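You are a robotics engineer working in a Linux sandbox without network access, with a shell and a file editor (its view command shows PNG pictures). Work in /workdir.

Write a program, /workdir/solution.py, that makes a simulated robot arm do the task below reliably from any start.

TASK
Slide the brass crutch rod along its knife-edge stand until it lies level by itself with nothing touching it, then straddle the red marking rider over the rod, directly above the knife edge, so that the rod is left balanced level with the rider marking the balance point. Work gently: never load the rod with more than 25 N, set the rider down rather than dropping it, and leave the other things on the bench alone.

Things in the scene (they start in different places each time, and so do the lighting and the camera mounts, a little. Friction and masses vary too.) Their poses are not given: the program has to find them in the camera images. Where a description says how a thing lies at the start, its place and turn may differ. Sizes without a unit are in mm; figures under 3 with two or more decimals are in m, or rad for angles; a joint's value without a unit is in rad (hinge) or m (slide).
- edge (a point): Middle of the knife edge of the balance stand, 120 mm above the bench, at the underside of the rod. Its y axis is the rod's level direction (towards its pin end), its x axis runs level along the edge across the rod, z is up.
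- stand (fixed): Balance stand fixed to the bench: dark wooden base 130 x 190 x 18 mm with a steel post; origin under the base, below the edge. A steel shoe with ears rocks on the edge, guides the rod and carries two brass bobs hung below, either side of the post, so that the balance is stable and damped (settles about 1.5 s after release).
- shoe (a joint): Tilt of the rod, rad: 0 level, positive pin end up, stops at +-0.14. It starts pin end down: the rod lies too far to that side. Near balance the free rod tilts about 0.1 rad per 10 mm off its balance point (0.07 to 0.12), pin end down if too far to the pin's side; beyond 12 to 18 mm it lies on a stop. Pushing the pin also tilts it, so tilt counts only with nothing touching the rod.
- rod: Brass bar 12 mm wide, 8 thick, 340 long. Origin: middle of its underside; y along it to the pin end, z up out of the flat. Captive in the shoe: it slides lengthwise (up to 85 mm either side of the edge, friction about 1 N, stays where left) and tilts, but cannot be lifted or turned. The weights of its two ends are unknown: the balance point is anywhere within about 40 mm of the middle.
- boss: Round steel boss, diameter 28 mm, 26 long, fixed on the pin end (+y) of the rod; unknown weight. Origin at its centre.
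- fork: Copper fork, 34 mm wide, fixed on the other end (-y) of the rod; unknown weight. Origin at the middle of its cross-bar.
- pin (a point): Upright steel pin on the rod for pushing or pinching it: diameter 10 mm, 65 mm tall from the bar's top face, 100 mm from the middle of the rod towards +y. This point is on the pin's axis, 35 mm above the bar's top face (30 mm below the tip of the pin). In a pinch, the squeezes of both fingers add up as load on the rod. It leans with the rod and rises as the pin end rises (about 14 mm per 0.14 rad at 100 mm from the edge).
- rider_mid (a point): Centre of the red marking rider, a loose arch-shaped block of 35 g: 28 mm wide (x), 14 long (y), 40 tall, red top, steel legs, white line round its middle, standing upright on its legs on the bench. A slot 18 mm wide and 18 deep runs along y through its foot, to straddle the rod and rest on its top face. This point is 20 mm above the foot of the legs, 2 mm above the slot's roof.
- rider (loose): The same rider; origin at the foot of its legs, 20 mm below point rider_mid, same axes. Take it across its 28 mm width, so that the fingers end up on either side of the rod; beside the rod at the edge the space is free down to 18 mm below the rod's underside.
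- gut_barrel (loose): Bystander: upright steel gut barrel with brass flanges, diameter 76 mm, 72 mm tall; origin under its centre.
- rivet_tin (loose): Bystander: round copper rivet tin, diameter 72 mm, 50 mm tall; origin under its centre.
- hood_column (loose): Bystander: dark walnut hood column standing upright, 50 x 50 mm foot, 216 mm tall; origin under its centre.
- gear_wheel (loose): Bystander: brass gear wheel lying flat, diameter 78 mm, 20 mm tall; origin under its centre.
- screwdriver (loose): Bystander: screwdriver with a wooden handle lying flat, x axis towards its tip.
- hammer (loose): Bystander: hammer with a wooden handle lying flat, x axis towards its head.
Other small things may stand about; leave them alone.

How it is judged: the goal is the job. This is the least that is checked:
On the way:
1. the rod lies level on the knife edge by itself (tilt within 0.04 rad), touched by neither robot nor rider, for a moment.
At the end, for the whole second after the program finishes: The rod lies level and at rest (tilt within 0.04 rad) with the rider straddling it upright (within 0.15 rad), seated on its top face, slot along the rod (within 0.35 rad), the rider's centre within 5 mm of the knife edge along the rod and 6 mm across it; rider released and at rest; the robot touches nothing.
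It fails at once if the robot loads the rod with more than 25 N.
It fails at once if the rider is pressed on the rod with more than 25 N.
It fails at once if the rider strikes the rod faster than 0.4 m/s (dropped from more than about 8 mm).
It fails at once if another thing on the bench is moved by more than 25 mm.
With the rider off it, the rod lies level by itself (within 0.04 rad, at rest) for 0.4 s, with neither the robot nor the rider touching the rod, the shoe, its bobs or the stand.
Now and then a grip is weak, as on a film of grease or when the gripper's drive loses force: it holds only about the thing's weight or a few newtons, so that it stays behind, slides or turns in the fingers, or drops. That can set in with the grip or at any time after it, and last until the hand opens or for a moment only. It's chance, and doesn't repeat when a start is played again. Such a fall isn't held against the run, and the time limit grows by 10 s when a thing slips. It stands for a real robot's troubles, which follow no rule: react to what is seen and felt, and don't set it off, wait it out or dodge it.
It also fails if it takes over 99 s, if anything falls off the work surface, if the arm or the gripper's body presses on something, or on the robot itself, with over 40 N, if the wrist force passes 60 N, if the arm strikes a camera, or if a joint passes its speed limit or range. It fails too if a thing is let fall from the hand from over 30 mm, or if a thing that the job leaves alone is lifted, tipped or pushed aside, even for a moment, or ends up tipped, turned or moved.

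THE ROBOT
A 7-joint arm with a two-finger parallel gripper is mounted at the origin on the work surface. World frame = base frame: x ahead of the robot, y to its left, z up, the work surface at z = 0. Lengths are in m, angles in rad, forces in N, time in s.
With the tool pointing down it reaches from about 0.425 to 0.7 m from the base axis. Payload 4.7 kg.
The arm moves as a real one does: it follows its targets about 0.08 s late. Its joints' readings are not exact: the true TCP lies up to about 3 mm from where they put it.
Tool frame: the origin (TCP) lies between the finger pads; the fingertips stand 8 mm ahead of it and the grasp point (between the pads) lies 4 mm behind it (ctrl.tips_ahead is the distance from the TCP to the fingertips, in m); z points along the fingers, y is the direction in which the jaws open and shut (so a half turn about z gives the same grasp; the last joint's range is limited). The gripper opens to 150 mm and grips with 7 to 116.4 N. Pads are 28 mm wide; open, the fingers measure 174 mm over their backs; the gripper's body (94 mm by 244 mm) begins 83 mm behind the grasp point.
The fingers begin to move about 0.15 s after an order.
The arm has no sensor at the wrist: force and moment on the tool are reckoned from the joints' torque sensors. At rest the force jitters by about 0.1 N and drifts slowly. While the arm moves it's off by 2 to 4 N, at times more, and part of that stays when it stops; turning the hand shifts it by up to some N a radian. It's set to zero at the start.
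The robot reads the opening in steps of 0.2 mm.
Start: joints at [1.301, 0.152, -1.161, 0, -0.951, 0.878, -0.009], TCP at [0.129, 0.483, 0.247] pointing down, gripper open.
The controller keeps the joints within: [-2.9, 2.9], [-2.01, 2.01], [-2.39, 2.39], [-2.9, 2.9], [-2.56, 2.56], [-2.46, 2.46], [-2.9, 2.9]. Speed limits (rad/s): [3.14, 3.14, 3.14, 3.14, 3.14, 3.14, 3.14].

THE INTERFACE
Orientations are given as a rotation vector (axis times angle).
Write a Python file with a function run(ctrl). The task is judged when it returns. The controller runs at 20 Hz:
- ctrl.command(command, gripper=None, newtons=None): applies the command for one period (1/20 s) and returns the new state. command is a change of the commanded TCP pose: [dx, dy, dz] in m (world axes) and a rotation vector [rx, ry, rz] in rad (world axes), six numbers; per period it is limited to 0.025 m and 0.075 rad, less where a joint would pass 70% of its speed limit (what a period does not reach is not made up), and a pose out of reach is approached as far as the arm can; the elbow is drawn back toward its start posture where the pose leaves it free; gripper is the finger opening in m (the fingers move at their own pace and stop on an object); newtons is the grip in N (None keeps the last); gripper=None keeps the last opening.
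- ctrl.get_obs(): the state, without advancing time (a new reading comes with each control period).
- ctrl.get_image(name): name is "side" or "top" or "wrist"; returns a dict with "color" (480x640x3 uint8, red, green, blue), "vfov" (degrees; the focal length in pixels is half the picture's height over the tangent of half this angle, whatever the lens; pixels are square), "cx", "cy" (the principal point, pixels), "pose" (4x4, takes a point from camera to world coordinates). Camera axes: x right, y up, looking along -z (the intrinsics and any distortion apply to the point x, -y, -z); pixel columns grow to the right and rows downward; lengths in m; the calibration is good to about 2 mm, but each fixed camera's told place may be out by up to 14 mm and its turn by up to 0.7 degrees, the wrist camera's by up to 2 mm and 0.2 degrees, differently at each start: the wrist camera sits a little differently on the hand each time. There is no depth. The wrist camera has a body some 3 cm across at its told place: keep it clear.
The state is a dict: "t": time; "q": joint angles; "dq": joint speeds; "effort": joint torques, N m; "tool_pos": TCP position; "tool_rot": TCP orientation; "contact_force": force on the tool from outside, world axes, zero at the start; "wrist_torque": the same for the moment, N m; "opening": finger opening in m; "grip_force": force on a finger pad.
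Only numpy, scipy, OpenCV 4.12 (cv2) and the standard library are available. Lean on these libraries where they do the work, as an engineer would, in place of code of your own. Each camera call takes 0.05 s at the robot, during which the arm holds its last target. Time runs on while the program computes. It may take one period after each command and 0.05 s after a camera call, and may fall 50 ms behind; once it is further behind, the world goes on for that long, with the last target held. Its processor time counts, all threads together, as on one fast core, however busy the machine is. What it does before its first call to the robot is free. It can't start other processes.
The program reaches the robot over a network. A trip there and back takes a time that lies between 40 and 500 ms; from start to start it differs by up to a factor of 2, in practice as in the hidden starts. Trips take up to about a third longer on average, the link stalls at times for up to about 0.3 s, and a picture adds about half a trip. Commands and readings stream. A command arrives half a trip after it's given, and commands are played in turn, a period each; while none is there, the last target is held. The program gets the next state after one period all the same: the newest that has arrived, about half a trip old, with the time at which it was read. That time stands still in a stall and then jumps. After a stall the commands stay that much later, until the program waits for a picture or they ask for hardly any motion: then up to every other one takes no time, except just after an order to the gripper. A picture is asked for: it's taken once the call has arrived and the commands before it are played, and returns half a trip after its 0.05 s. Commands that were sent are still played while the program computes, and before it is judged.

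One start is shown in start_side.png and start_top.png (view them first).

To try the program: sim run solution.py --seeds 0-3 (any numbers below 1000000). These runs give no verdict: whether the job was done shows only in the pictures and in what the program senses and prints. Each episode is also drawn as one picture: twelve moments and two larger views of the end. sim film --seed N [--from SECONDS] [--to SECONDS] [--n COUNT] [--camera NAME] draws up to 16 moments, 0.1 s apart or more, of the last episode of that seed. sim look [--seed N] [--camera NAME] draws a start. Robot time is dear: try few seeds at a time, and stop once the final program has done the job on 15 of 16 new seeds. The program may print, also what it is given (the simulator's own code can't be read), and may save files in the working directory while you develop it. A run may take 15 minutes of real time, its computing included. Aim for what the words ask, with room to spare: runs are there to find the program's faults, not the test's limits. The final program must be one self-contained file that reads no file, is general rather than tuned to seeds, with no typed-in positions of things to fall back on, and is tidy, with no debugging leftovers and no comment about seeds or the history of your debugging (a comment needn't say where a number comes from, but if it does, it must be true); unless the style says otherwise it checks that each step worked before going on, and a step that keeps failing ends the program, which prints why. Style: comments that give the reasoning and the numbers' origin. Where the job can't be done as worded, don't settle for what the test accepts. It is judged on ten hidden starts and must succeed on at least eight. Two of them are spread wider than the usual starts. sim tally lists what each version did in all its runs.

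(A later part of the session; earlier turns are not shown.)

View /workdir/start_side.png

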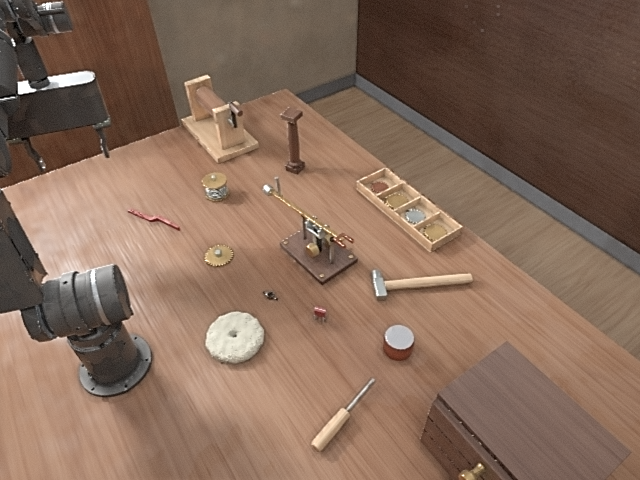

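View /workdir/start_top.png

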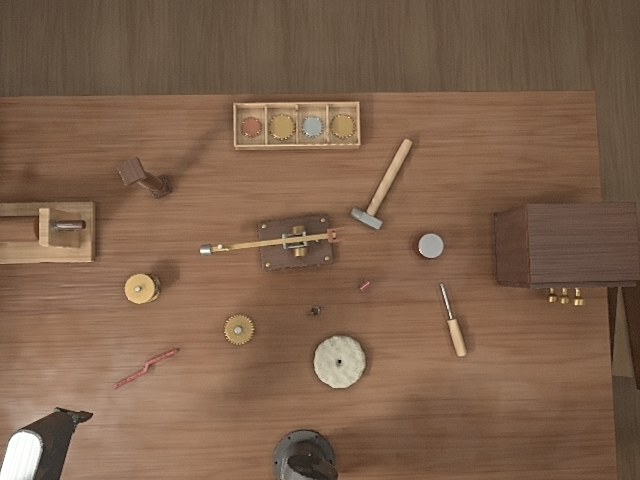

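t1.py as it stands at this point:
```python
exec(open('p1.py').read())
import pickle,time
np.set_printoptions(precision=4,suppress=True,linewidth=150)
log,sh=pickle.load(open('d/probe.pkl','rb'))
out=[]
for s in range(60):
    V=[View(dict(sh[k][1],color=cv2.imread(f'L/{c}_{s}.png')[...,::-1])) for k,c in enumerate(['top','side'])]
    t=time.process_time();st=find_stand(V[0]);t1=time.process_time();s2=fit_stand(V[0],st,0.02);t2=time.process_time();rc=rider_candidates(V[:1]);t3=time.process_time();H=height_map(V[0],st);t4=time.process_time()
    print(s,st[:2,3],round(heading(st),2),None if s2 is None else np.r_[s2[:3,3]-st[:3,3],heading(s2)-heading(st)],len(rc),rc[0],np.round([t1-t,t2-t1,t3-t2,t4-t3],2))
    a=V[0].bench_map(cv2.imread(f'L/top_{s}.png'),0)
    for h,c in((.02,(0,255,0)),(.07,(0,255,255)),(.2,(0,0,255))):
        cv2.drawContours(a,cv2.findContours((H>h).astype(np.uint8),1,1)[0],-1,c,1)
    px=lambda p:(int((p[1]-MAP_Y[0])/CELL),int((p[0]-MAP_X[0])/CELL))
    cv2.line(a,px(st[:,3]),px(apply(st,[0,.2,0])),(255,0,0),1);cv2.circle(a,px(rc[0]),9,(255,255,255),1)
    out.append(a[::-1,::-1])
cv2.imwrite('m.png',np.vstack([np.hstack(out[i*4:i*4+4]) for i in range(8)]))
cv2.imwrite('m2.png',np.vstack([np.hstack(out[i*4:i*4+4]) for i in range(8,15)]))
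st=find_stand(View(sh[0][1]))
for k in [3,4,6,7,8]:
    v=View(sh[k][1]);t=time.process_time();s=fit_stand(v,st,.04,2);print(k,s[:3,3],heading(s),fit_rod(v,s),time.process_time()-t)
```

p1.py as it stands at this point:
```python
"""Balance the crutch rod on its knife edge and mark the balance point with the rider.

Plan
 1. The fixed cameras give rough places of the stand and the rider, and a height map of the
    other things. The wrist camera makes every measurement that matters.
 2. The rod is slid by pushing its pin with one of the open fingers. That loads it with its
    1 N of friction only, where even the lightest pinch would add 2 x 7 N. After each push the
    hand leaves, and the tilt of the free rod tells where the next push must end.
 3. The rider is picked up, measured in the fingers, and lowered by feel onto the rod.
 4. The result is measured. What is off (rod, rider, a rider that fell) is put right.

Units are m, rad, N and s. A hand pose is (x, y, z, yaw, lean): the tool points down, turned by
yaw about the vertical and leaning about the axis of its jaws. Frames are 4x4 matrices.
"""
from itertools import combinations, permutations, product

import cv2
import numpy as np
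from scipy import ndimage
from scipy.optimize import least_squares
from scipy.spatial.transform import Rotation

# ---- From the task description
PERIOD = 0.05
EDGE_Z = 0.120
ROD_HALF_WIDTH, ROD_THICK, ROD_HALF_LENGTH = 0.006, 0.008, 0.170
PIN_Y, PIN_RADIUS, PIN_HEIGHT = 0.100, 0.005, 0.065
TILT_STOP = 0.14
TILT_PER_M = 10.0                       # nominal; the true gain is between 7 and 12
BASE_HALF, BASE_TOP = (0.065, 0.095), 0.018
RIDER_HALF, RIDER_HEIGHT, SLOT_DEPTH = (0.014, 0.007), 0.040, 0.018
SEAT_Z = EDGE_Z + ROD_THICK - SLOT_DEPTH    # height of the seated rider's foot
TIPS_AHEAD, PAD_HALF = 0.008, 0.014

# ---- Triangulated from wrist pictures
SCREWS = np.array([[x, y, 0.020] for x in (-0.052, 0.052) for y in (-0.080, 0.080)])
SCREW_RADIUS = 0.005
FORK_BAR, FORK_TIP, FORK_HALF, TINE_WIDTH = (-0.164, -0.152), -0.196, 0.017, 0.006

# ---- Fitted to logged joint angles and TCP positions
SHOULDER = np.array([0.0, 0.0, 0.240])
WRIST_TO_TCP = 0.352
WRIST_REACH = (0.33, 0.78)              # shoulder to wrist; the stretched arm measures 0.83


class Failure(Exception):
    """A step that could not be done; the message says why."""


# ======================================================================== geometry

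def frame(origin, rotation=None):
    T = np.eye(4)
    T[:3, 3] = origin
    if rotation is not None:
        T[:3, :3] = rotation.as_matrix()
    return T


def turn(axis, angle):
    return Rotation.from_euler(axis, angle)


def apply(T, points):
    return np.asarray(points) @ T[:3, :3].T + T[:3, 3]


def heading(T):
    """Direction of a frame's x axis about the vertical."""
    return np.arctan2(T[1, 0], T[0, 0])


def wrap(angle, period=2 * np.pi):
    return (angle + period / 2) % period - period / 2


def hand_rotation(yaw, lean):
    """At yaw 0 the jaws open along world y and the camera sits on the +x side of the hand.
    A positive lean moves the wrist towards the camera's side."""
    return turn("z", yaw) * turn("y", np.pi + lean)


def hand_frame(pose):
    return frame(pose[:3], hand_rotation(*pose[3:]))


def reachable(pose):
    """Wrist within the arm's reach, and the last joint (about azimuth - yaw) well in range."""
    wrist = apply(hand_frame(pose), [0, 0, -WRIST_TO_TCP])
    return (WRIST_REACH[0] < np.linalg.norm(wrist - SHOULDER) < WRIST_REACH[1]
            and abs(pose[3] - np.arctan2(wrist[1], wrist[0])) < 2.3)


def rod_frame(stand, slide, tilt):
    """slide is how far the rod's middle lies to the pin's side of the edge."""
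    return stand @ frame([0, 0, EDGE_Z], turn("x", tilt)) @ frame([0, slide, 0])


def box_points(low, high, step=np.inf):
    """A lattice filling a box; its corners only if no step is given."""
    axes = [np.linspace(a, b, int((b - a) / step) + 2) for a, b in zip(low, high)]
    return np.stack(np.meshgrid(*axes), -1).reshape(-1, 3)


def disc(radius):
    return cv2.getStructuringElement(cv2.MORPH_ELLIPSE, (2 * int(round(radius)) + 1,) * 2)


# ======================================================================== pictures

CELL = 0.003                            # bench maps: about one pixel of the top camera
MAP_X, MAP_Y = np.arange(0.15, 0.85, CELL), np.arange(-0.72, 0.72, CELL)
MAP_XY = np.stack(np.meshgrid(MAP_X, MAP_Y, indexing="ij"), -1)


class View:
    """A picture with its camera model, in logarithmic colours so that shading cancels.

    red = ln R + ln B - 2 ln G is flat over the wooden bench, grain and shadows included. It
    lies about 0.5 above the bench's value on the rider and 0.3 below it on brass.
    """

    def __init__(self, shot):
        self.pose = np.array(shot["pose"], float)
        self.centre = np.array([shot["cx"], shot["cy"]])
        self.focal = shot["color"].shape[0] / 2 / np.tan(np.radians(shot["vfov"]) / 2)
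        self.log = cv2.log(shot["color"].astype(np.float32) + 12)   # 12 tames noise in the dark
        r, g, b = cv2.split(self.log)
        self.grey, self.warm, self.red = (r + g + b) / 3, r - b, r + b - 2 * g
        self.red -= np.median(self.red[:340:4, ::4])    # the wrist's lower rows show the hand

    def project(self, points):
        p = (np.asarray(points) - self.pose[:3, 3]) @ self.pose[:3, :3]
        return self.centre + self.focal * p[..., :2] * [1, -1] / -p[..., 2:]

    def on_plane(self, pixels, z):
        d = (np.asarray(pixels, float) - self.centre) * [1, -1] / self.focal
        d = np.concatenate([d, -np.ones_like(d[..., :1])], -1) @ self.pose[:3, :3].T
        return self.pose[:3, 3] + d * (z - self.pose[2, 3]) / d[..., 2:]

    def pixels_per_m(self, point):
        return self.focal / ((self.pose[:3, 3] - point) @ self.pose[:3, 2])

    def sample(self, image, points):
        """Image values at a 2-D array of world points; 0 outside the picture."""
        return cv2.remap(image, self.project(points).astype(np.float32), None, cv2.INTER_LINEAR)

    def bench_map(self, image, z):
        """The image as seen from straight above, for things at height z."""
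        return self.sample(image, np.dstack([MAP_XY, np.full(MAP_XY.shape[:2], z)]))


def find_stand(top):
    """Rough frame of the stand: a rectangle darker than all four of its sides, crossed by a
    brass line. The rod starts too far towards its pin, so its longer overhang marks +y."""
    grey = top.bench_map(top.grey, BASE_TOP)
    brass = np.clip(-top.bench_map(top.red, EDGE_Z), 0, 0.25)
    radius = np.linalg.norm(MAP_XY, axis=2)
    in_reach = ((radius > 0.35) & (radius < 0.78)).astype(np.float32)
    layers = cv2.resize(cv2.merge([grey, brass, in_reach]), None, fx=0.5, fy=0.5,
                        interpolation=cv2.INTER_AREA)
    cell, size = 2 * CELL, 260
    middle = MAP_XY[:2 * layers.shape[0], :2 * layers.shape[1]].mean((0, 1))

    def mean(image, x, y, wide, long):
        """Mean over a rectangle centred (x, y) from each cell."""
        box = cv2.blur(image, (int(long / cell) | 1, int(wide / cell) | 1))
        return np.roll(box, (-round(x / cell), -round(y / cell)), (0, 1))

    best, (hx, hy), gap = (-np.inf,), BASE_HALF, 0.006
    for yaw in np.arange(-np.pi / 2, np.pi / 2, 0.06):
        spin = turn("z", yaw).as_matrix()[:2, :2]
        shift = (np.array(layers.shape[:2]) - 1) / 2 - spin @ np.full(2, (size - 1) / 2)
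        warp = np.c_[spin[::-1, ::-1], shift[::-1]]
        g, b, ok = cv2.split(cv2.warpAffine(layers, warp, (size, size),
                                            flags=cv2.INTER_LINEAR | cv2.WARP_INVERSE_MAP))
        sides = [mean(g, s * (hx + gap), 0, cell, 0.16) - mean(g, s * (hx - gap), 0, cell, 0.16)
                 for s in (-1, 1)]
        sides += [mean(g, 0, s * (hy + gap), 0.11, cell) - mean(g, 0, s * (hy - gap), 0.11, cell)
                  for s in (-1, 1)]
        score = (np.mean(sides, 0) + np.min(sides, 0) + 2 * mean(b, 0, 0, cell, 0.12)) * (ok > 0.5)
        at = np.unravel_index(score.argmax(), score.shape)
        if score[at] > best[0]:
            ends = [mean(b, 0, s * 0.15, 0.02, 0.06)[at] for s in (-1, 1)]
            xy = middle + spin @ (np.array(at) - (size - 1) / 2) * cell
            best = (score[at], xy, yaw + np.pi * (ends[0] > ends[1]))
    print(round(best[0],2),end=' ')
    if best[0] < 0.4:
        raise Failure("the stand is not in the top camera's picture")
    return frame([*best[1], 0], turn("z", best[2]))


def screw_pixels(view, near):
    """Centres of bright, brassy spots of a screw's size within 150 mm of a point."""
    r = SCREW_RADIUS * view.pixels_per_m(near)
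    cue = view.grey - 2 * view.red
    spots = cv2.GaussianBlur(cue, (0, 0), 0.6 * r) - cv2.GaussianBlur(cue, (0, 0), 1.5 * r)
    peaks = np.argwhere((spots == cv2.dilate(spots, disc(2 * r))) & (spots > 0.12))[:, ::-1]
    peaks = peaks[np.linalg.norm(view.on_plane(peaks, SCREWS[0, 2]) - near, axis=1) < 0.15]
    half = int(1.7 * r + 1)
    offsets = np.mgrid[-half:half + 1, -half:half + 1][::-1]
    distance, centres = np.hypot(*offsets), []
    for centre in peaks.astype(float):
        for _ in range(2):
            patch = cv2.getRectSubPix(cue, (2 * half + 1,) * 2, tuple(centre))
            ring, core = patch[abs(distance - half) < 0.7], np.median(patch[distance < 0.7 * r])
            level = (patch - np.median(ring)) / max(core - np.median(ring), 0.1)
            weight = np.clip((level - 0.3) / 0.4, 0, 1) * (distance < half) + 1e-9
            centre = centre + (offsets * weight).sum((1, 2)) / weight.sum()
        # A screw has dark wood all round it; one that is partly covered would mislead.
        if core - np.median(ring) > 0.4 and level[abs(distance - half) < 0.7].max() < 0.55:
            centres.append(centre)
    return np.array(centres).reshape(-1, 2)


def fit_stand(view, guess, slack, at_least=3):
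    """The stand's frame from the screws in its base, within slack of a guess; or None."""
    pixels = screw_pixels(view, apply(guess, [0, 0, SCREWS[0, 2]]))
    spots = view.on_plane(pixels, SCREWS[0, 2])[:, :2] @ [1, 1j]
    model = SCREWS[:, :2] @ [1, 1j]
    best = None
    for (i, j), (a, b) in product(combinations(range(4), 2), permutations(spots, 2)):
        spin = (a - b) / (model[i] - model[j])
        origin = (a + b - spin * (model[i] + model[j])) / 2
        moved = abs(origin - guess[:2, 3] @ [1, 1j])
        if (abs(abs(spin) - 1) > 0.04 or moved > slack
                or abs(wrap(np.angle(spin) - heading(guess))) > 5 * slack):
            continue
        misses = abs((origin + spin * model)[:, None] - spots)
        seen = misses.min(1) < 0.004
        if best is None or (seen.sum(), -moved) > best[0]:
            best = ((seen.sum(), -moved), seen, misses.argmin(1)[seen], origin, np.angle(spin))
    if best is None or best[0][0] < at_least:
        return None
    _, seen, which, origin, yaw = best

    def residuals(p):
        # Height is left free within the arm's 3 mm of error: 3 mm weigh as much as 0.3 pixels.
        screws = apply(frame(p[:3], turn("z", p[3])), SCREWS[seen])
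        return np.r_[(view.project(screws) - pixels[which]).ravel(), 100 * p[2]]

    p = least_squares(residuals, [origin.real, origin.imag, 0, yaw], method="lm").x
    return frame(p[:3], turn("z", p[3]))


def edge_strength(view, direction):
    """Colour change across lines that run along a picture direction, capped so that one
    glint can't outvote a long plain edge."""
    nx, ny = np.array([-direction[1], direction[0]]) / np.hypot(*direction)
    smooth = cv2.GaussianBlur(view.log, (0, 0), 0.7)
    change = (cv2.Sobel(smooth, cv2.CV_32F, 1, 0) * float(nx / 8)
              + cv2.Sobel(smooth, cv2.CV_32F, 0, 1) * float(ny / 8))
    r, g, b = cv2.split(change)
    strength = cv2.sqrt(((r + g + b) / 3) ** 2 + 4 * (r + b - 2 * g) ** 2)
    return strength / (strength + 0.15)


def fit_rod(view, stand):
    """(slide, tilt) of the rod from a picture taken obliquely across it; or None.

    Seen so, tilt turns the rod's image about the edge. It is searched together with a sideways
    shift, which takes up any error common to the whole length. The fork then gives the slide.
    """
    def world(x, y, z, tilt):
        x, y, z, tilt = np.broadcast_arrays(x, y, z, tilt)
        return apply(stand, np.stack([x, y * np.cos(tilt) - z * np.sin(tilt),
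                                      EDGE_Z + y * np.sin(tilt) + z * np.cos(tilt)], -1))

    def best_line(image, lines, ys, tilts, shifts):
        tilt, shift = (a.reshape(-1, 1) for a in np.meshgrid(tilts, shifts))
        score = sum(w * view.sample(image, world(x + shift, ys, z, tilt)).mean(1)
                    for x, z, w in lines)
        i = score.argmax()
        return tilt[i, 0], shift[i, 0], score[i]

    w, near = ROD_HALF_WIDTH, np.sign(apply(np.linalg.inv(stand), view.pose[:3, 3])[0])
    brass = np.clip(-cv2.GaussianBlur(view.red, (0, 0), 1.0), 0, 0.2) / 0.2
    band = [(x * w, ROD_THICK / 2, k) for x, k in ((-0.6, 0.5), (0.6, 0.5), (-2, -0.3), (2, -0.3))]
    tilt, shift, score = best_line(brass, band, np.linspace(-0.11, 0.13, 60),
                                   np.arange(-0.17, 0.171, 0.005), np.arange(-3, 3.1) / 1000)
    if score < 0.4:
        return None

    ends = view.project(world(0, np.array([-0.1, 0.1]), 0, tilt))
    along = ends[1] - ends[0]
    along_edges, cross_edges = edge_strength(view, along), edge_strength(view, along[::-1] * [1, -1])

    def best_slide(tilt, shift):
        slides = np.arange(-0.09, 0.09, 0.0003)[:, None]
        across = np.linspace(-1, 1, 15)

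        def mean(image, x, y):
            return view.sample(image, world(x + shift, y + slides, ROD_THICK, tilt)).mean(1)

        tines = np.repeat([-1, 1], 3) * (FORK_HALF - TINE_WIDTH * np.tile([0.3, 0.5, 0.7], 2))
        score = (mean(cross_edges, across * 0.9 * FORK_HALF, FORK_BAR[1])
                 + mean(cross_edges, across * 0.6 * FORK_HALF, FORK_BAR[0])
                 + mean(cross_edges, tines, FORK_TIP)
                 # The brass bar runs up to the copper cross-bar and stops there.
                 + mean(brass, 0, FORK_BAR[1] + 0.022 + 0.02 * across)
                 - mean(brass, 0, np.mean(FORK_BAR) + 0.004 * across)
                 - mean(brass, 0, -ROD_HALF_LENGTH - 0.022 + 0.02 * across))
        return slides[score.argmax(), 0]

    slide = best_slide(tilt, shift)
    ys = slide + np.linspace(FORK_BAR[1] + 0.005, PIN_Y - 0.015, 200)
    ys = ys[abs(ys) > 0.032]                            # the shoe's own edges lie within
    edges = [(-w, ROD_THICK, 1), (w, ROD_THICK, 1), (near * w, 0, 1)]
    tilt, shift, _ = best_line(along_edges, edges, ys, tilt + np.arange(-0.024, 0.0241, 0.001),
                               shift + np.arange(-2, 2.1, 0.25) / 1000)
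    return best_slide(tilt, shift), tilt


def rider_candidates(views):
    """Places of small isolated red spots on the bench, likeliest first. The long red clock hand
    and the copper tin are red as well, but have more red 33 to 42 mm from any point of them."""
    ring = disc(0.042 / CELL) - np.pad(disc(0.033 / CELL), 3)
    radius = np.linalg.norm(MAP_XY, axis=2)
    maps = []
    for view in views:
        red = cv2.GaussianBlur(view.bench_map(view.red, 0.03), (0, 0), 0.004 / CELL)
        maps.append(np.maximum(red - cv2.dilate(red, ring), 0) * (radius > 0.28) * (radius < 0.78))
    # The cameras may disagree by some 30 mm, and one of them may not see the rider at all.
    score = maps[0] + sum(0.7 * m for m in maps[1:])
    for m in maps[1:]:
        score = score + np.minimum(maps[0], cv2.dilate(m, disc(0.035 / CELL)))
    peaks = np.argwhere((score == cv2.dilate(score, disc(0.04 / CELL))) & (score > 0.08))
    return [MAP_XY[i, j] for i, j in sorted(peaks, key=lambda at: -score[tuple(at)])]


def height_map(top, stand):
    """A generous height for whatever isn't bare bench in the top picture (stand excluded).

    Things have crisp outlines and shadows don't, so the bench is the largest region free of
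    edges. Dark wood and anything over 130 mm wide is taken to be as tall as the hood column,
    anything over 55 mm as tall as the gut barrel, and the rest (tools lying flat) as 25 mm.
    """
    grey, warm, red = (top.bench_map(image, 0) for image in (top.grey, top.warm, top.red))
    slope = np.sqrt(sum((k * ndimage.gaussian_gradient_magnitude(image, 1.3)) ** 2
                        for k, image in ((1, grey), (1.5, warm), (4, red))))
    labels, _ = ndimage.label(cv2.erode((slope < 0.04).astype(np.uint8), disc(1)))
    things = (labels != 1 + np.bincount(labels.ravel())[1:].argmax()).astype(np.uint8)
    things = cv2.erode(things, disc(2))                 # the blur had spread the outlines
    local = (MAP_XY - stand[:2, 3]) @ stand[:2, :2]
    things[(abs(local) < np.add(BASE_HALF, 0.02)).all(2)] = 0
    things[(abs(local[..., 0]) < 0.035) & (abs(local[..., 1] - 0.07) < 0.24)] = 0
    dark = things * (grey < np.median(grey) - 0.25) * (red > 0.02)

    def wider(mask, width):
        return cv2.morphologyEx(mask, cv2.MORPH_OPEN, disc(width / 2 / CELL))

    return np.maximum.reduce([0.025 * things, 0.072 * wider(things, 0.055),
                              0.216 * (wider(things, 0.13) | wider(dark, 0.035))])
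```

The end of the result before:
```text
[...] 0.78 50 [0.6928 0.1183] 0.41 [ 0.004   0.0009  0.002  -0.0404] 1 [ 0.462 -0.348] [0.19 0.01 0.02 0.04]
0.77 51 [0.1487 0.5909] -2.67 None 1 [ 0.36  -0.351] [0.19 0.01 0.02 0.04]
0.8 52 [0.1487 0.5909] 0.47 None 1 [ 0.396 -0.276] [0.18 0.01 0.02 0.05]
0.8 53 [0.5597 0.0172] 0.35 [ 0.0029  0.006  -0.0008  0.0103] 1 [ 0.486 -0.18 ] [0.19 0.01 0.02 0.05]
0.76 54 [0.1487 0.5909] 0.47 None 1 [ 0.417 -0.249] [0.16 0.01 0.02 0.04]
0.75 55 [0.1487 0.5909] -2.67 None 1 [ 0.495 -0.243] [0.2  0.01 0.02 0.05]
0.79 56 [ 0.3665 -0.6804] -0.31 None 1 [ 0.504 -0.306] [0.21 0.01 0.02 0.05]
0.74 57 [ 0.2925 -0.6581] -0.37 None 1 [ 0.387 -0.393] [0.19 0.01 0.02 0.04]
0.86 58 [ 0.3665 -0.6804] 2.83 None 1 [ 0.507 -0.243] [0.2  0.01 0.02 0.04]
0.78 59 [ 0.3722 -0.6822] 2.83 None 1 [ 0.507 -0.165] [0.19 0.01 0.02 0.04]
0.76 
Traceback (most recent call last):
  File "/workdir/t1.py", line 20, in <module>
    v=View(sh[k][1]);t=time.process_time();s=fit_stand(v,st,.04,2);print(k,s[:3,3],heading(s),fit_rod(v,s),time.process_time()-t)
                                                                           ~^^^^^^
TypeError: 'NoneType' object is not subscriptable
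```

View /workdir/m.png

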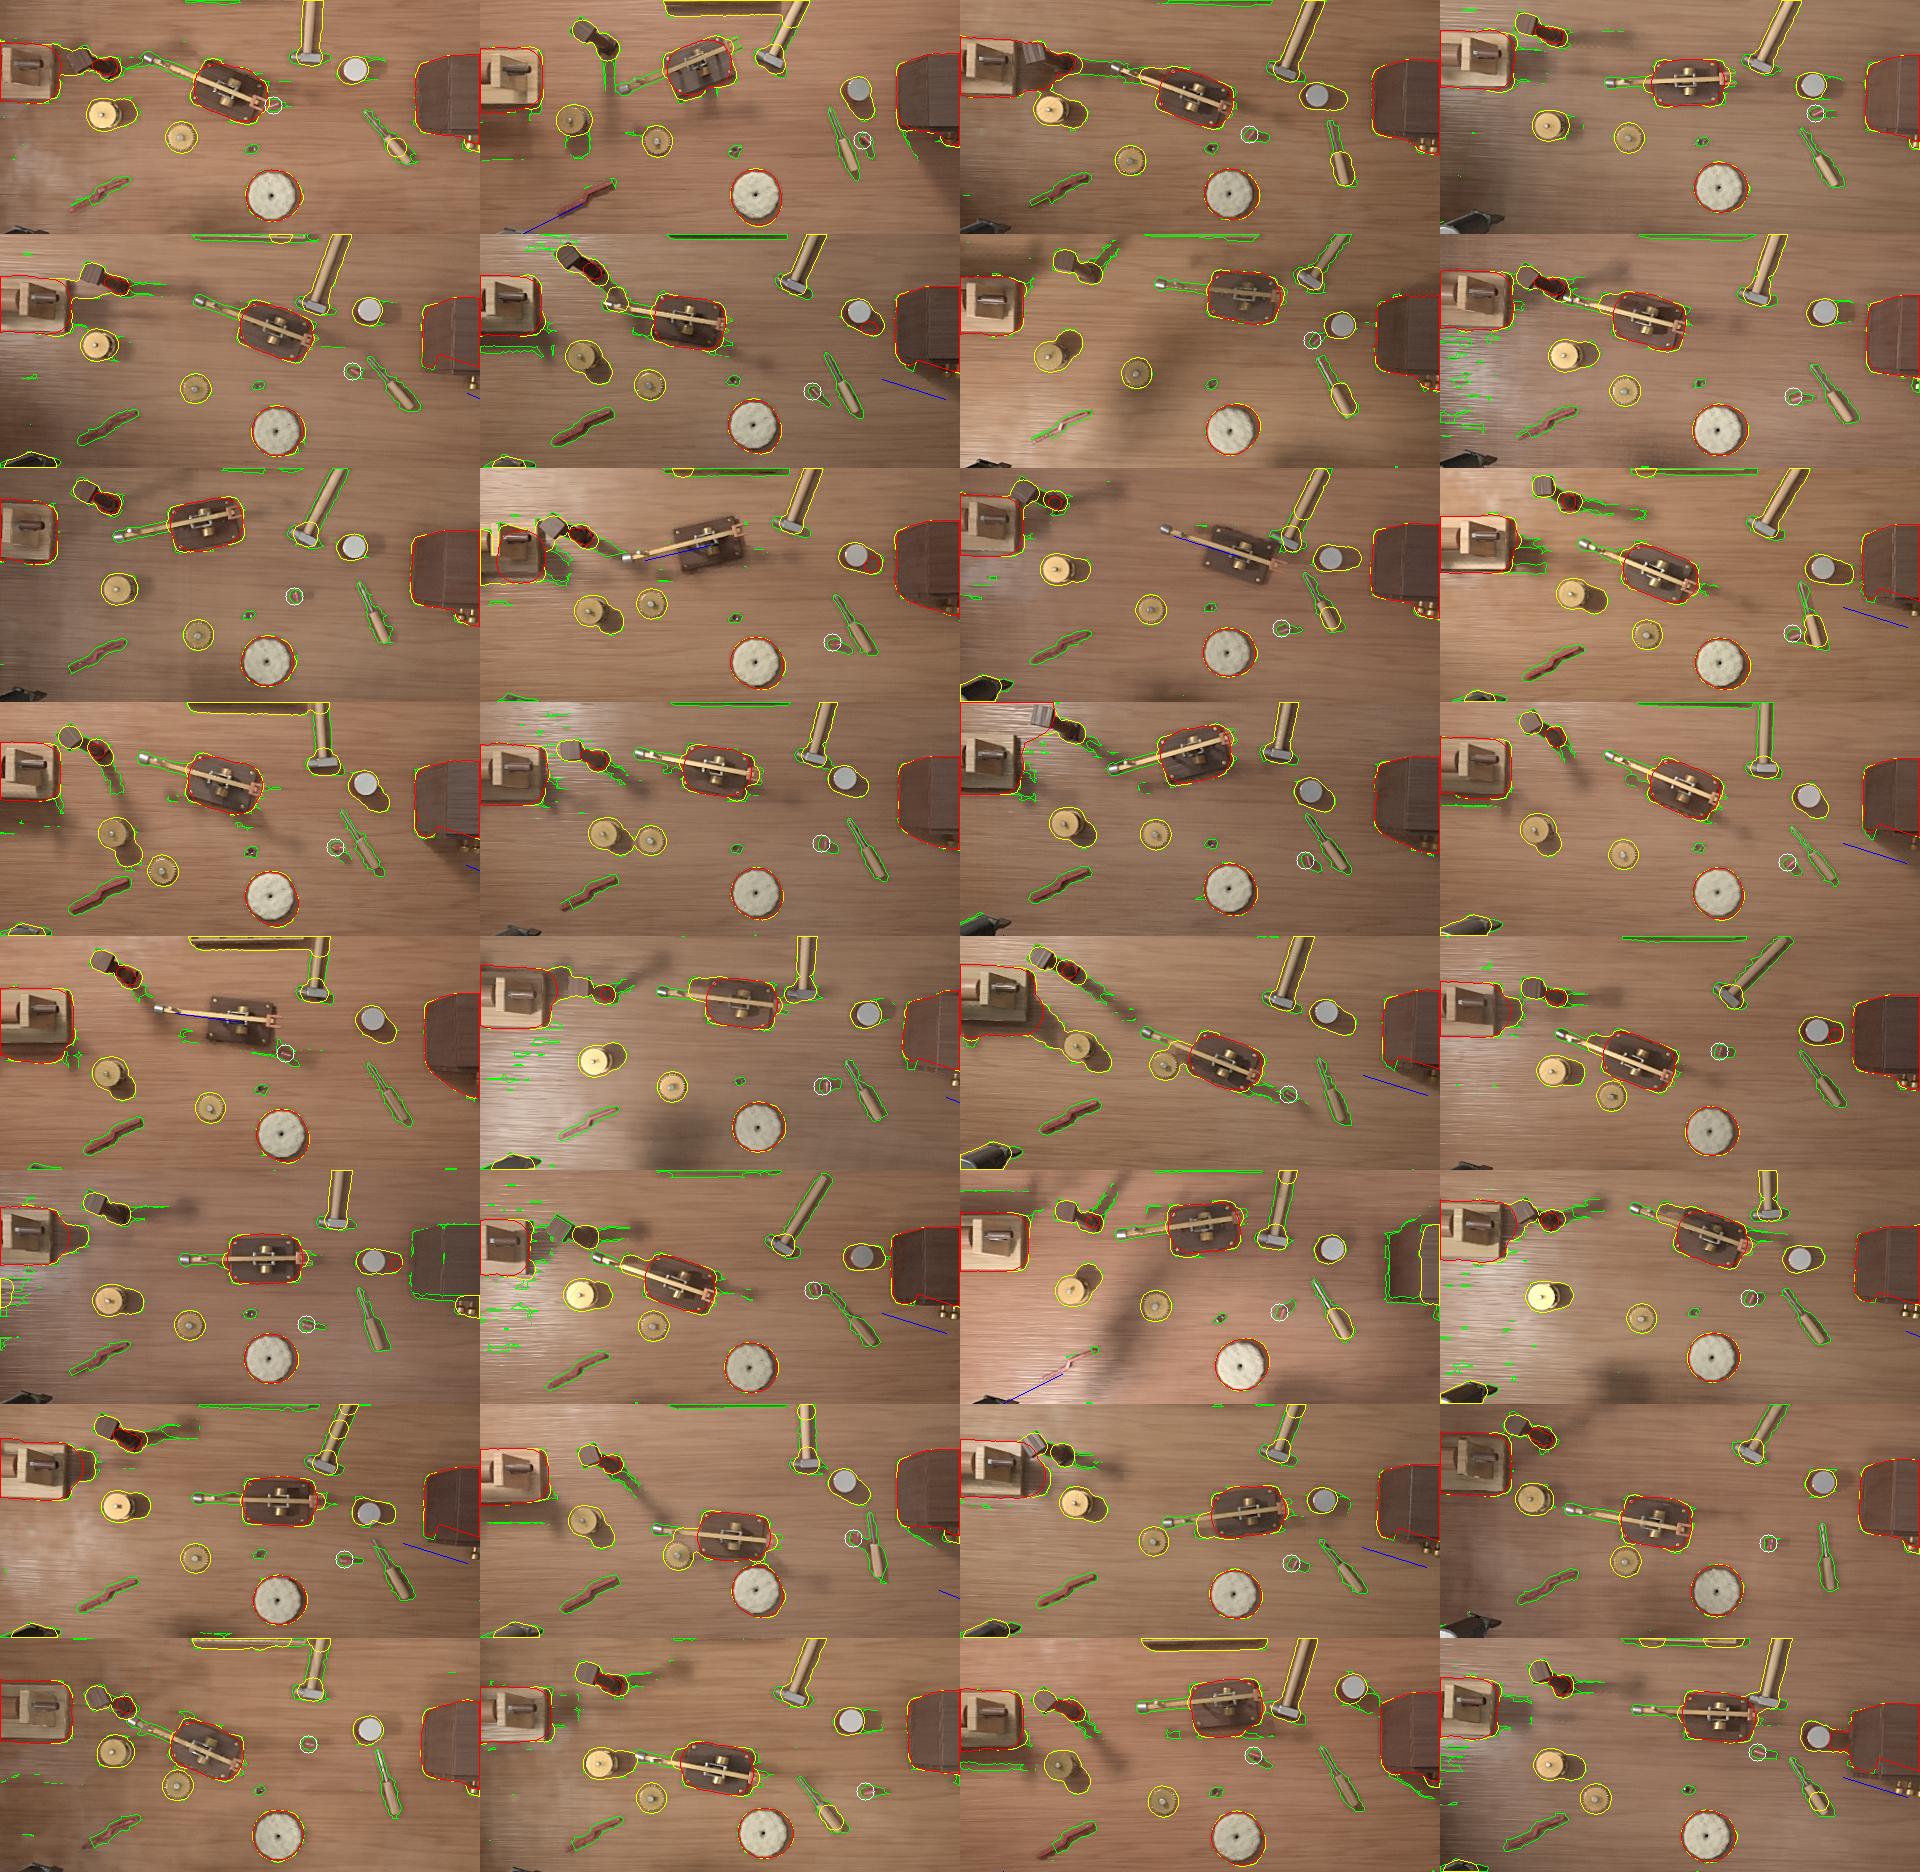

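```bash
cd /workdir; python3 - <<'E'
s=open('p1.py').read()
s=s.replace("""        score = (np.mean(sides, 0) + np.min(sides, 0) + 2 * mean(b, 0, 0, cell, 0.12)) * (ok > 0.5)
""","""        sides = np.minimum(sides, 0.6)      # more than this is the border of the picture
        score = (sides.mean(0) + sides.min(0) + 2 * mean(b, 0, 0, cell, 0.12)) * (ok > 0.5)
""")
s=s.replace("""    Things have crisp outlines and shadows don't, so the bench is the largest region free of
    edges. Dark wood and anything over 130 mm wide is taken to be as tall as the hood column,
    anything over 55 mm as tall as the gut barrel, and the rest (tools lying flat) as 25 mm.
""","""    Things have crisp outlines and most shadows don't, so the bench is the largest region free
    of edges. Furniture (over 170 mm wide, or dark wood over 70 mm) is taken to be as tall as the
    hood column, anything over 60 mm as tall as the gut barrel, and the rest as a tool's handle.
""").replace("wider(things, 0.055)","wider(things, 0.06)").replace("wider(things, 0.13) | wider(dark, 0.035)","wider(things, 0.17) | wider(dark, 0.07)").replace("things = cv2.erode(things, disc(2)) ","things = cv2.erode(things, disc(3)) ").replace("* (red > 0.02)","* (red > 0)")
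open('p1.py','w').write(s)
E
python3 t1.py | cut -c1-110
```

View /workdir/m2.png

```text
0.72 0 [0.5733 0.031 ] -0.37 [ 0.0005  0.0039  0.0015 -0.0252] 1 [ 0.534 -0.102] [0.16 0.01 0.02 0.04]
0.64 1 [0.6458 0.0614] 0.35 [ 0.0075 -0.0006 -0.0042  0.0153] 1 [ 0.429 -0.429] [0.17 0.01 0.02 0.05]
0.52 2 [0.5491 0.0018] -0.37 None 1 [ 0.447 -0.15 ] [0.17 0.01 0.02 0.05]
0.45 3 [ 0.6006 -0.0416] 0.05 None 1 [ 0.51  -0.408] [0.19 0.01 0.02 0.05]
0.57 4 [ 0.559  -0.1051] -0.37 [ 0.0007  0.0043 -0.0061  0.0064] 1 [ 0.438 -0.339] [0.17 0.01 0.02 0.05]
0.67 5 [0.5883 0.0944] -0.19 [ 0.0028  0.0046 -0.0015  0.0165] 1 [ 0.378 -0.279] [0.18 0.01 0.02 0.05]
0.41 6 [ 0.6613 -0.1287] -0.13 [-0.0028  0.002  -0.0025  0.0088] 2 [ 0.531 -0.339] [0.16 0.01 0.02 0.05]
0.61 7 [0.5881 0.0904] -0.25 [ 0.0011  0.006  -0.0021 -0.0128] 1 [ 0.363 -0.342] [0.17 0.01 0.02 0.04]
0.69 8 [0.6764 0.0983] 0.23 [ 0.0019  0.0062 -0.0015 -0.0404] 1 [ 0.465 -0.165] [0.14 0.01 0.01 0.04]
0.78 9 [0.6186 0.0294] 0.23 [ 0.0056  0.0058 -0.006   0.0048] 1 [ 0.327 -0.339] [0.16 0.01 0.02 0.05]
0.74 10 [ 0.5861 -0.1144] -0.31 [ 0.0021 -0.0014 -0.007  -0.012 ] 1 [ 0.369 -0.246] [0.15 0.01 0.01 0.04]
0.53 11 [0.5285 0.0484] -0.37 None 1 [ 0.354 -0.339] [0.15 0.01 0.01 0.04]
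0.49 12 [0.5959 0.0337] -0.31 None 2 [ 0.414 -0.288] [0.18 0.01 0.02 0.05]
0.52 13 [ 0.6348 -0.0021] -0.07 None 1 [ 0.426 -0.306] [0.18 0.01 0.02 0.04]
0.57 14 [0.6889 0.0132] 0.35 [ 0.0074  0.0042 -0.0015 -0.0951] 1 [ 0.375 -0.318] [0.18 0.01 0.02 0.05]
0.58 15 [ 0.5819 -0.0162] -0.43 [ 0.0085  0.0033 -0.0055  0.0373] 1 [ 0.369 -0.324] [0.17 0.01 0.02 0.05]
0.82 16 [ 0.5929 -0.0047] -0.13 [ 0.0029  0.0041 -0.0061  0.0167] 1 [ 0.498 -0.138] [0.18 0.01 0.02 0.05]
0.45 17 [ 0.6425 -0.0628] -0.07 [ 0.0002  0.0051 -0.0002 -0.0662] 1 [ 0.399 -0.309] [0.18 0.01 0.02 0.05]
0.6 18 [ 0.4729 -0.0781] -0.37 [ 0.0008  0.0064 -0.0067 -0.0018] 1 [ 0.375 -0.267] [0.19 0.01 0.02 0.05]
0.7 19 [0.4788 0.1192] -0.37 [-0.0027  0.0065 -0.0048  0.0056] 2 [ 0.504 -0.12 ] [0.17 0.01 0.01 0.04]
0.64 20 [ 0.5781 -0.0727] 0.05 [ 0.0015  0.0058 -0.0054 -0.0416] 1 [ 0.387 -0.201] [0.16 0.01 0.02 0.04]
0.57 21 [0.509  0.1139] -0.37 [-0.0003  0.0059  0.0013  0.0502] 1 [ 0.489 -0.282] [0.17 0.01 0.02 0.04]
0.56 22 [ 0.6724 -0.0097] 0.11 [-0.001   0.0005  0.0009  0.0104] 2 [ 0.423 -0.24 ] [0.17 0.01 0.02 0.05]
0.63 23 [ 0.6413 -0.092 ] -0.37 [ 0.0032  0.0035 -0.0058  0.0264] 1 [ 0.465 -0.21 ] [0.18 0.01 0.02 0.05]
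0.73 24 [ 0.5553 -0.1131] -0.01 [-0.0001  0.004  -0.0039 -0.0234] 1 [ 0.384 -0.315] [0.18 0.01 0.01 0.05]
0.7 25 [ 0.4541 -0.04  ] -0.01 [ 0.0031  0.0043 -0.0079 -0.0827] 1 [ 0.447 -0.402] [0.19 0.01 0.02 0.05]
0.66 26 [ 0.5238 -0.1407] 0.11 [ 0.0031  0.0023 -0.0069  0.0266] 1 [ 0.372 -0.276] [0.16 0.01 0.01 0.05]
0.6 27 [0.492  0.0702] -0.19 [ 0.0014  0.0035 -0.006   0.0177] 1 [ 0.432 -0.267] [0.17 0.01 0.01 0.04]
0.47 28 [0.5158 0.0984] -0.37 [-0.0007  0.0034 -0.0067 -0.0275] 1 [ 0.531 -0.207] [0.17 0.01 0.01 0.04]
0.59 29 [0.4606 0.003 ] -0.19 [-0.0021  0.0028 -0.0017  0.0105] 1 [ 0.39  -0.438] [0.15 0.01 0.01 0.04]
0.52 30 [ 0.6498 -0.0786] 0.11 [ 0.0017  0.0051 -0.0015 -0.0181] 1 [ 0.498 -0.162] [0.15 0.01 0.01 0.04]
0.61 31 [ 0.6093 -0.1137] -0.01 [ 0.0025  0.0068 -0.0075 -0.0466] 1 [ 0.507 -0.234] [0.16 0.01 0.02 0.04]
0.56 32 [0.641 0.042] -0.01 None 1 [ 0.465 -0.321] [0.17 0.01 0.01 0.04]
0.5 33 [0.6323 0.0338] -0.37 None 2 [ 0.516 -0.216] [0.16 0.01 0.02 0.05]
0.59 34 [0.5732 0.1243] 0.11 [-0.0044  0.0084 -0.0059 -0.0211] 1 [ 0.435 -0.102] [0.19 0.01 0.02 0.05]
0.62 35 [ 0.6408 -0.1001] 0.35 [0.0001 0.007  0.0001 0.0137] 1 [ 0.36  -0.336] [0.18 0.01 0.02 0.04]
0.48 36 [0.483 0.034] 3.01 None 1 [ 0.387 -0.315] [0.16 0.01 0.02 0.04]
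0.55 37 [ 0.6609 -0.0378] 0.17 None 1 [ 0.471 -0.33 ] [0.16 0.01 0.02 0.04]
0.5 38 [ 0.5535 -0.0619] 0.05 [ 0.0063  0.0086 -0.0039  0.0264] 1 [ 0.444 -0.171] [0.17 0.01 0.02 0.05]
0.73 39 [0.4756 0.0489] -0.19 [ 0.0011  0.0081 -0.0076  0.0317] 1 [ 0.459 -0.177] [0.19 0.01 0.02 0.05]
0.65 40 [ 0.5407 -0.0529] -0.37 [-0.0034  0.005  -0.0047  0.0141] 1 [ 0.381 -0.21 ] [0.18 0.01 0.02 0.05]
0.5 41 [ 0.5741 -0.0283] 0.17 [ 0.0053 -0.0113  0.0005  0.0791] 1 [ 0.492 -0.162] [0.18 0.01 0.01 0.04]
0.41 42 [0.5954 0.0605] 0.17 [ 0.004   0.0169  0.0005 -0.0482] 1 [ 0.417 -0.318] [0.17 0.01 0.02 0.04]
0.52 43 [ 0.5644 -0.1669] 0.29 [ 0.0027  0.0074  0.0028 -0.0456] 2 [ 0.435 -0.321] [0.17 0.01 0.02 0.05]
0.72 44 [0.4987 0.0269] 0.35 [ 0.0018  0.0019 -0.0047  0.0453] 1 [ 0.456 -0.348] [0.17 0.01 0.02 0.05]
0.5 45 [ 0.5121 -0.1386] 0.29 [ 0.0006  0.0001  0.0005 -0.0532] 1 [ 0.432 -0.333] [0.17 0.01 0.02 0.05]
0.49 46 [ 0.6073 -0.1315] 0.11 [ 0.0052 -0.0017 -0.004  -0.0128] 2 [ 0.408 -0.315] [0.17 0.01 0.02 0.04]
0.54 47 [ 0.6367 -0.0583] -0.25 [ 0.0007  0.0056  0.001  -0.0514] 2 [ 0.447 -0.285] [0.16 0.01 0.02 0.04]
0.53 48 [ 0.6015 -0.0596] 0.05 [ 0.0027 -0.0089 -0.0005  0.0669] 1 [ 0.435 -0.414] [0.15 0.01 0.02 0.05]
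0.66 49 [ 0.508  -0.0519] 0.11 [ 0.002   0.0086 -0.0029 -0.0076] 1 [ 0.465 -0.354] [0.17 0.01 0.02 0.05]
0.78 50 [0.6928 0.1183] 0.41 [ 0.004   0.0009  0.002  -0.0404] 1 [ 0.462 -0.348] [0.19 0.01 0.02 0.05]
0.65 51 [ 0.4995 -0.1347] -0.25 [-0.0006 -0.0007 -0.0059 -0.0016] 1 [ 0.36  -0.351] [0.2  0.01 0.02 0.05]
0.39 
Traceback (most recent call last):
  File "/workdir/t1.py", line 8, in <module>
    t=time.process_time();st=find_stand(V[0]);t1=time.process_time();s2=fit_stand(V[0],st,0.02);t2=time.process_time();rc=rider_candidates(V[:1]);t3=time.process_time();H=height_map(V[0],st);t4=time.process_time()
                             ~~~~~~~~~~^^^^^^
  File "<string>", line 190, in find_stand
Failure: the stand is not in the top camera's picture
```

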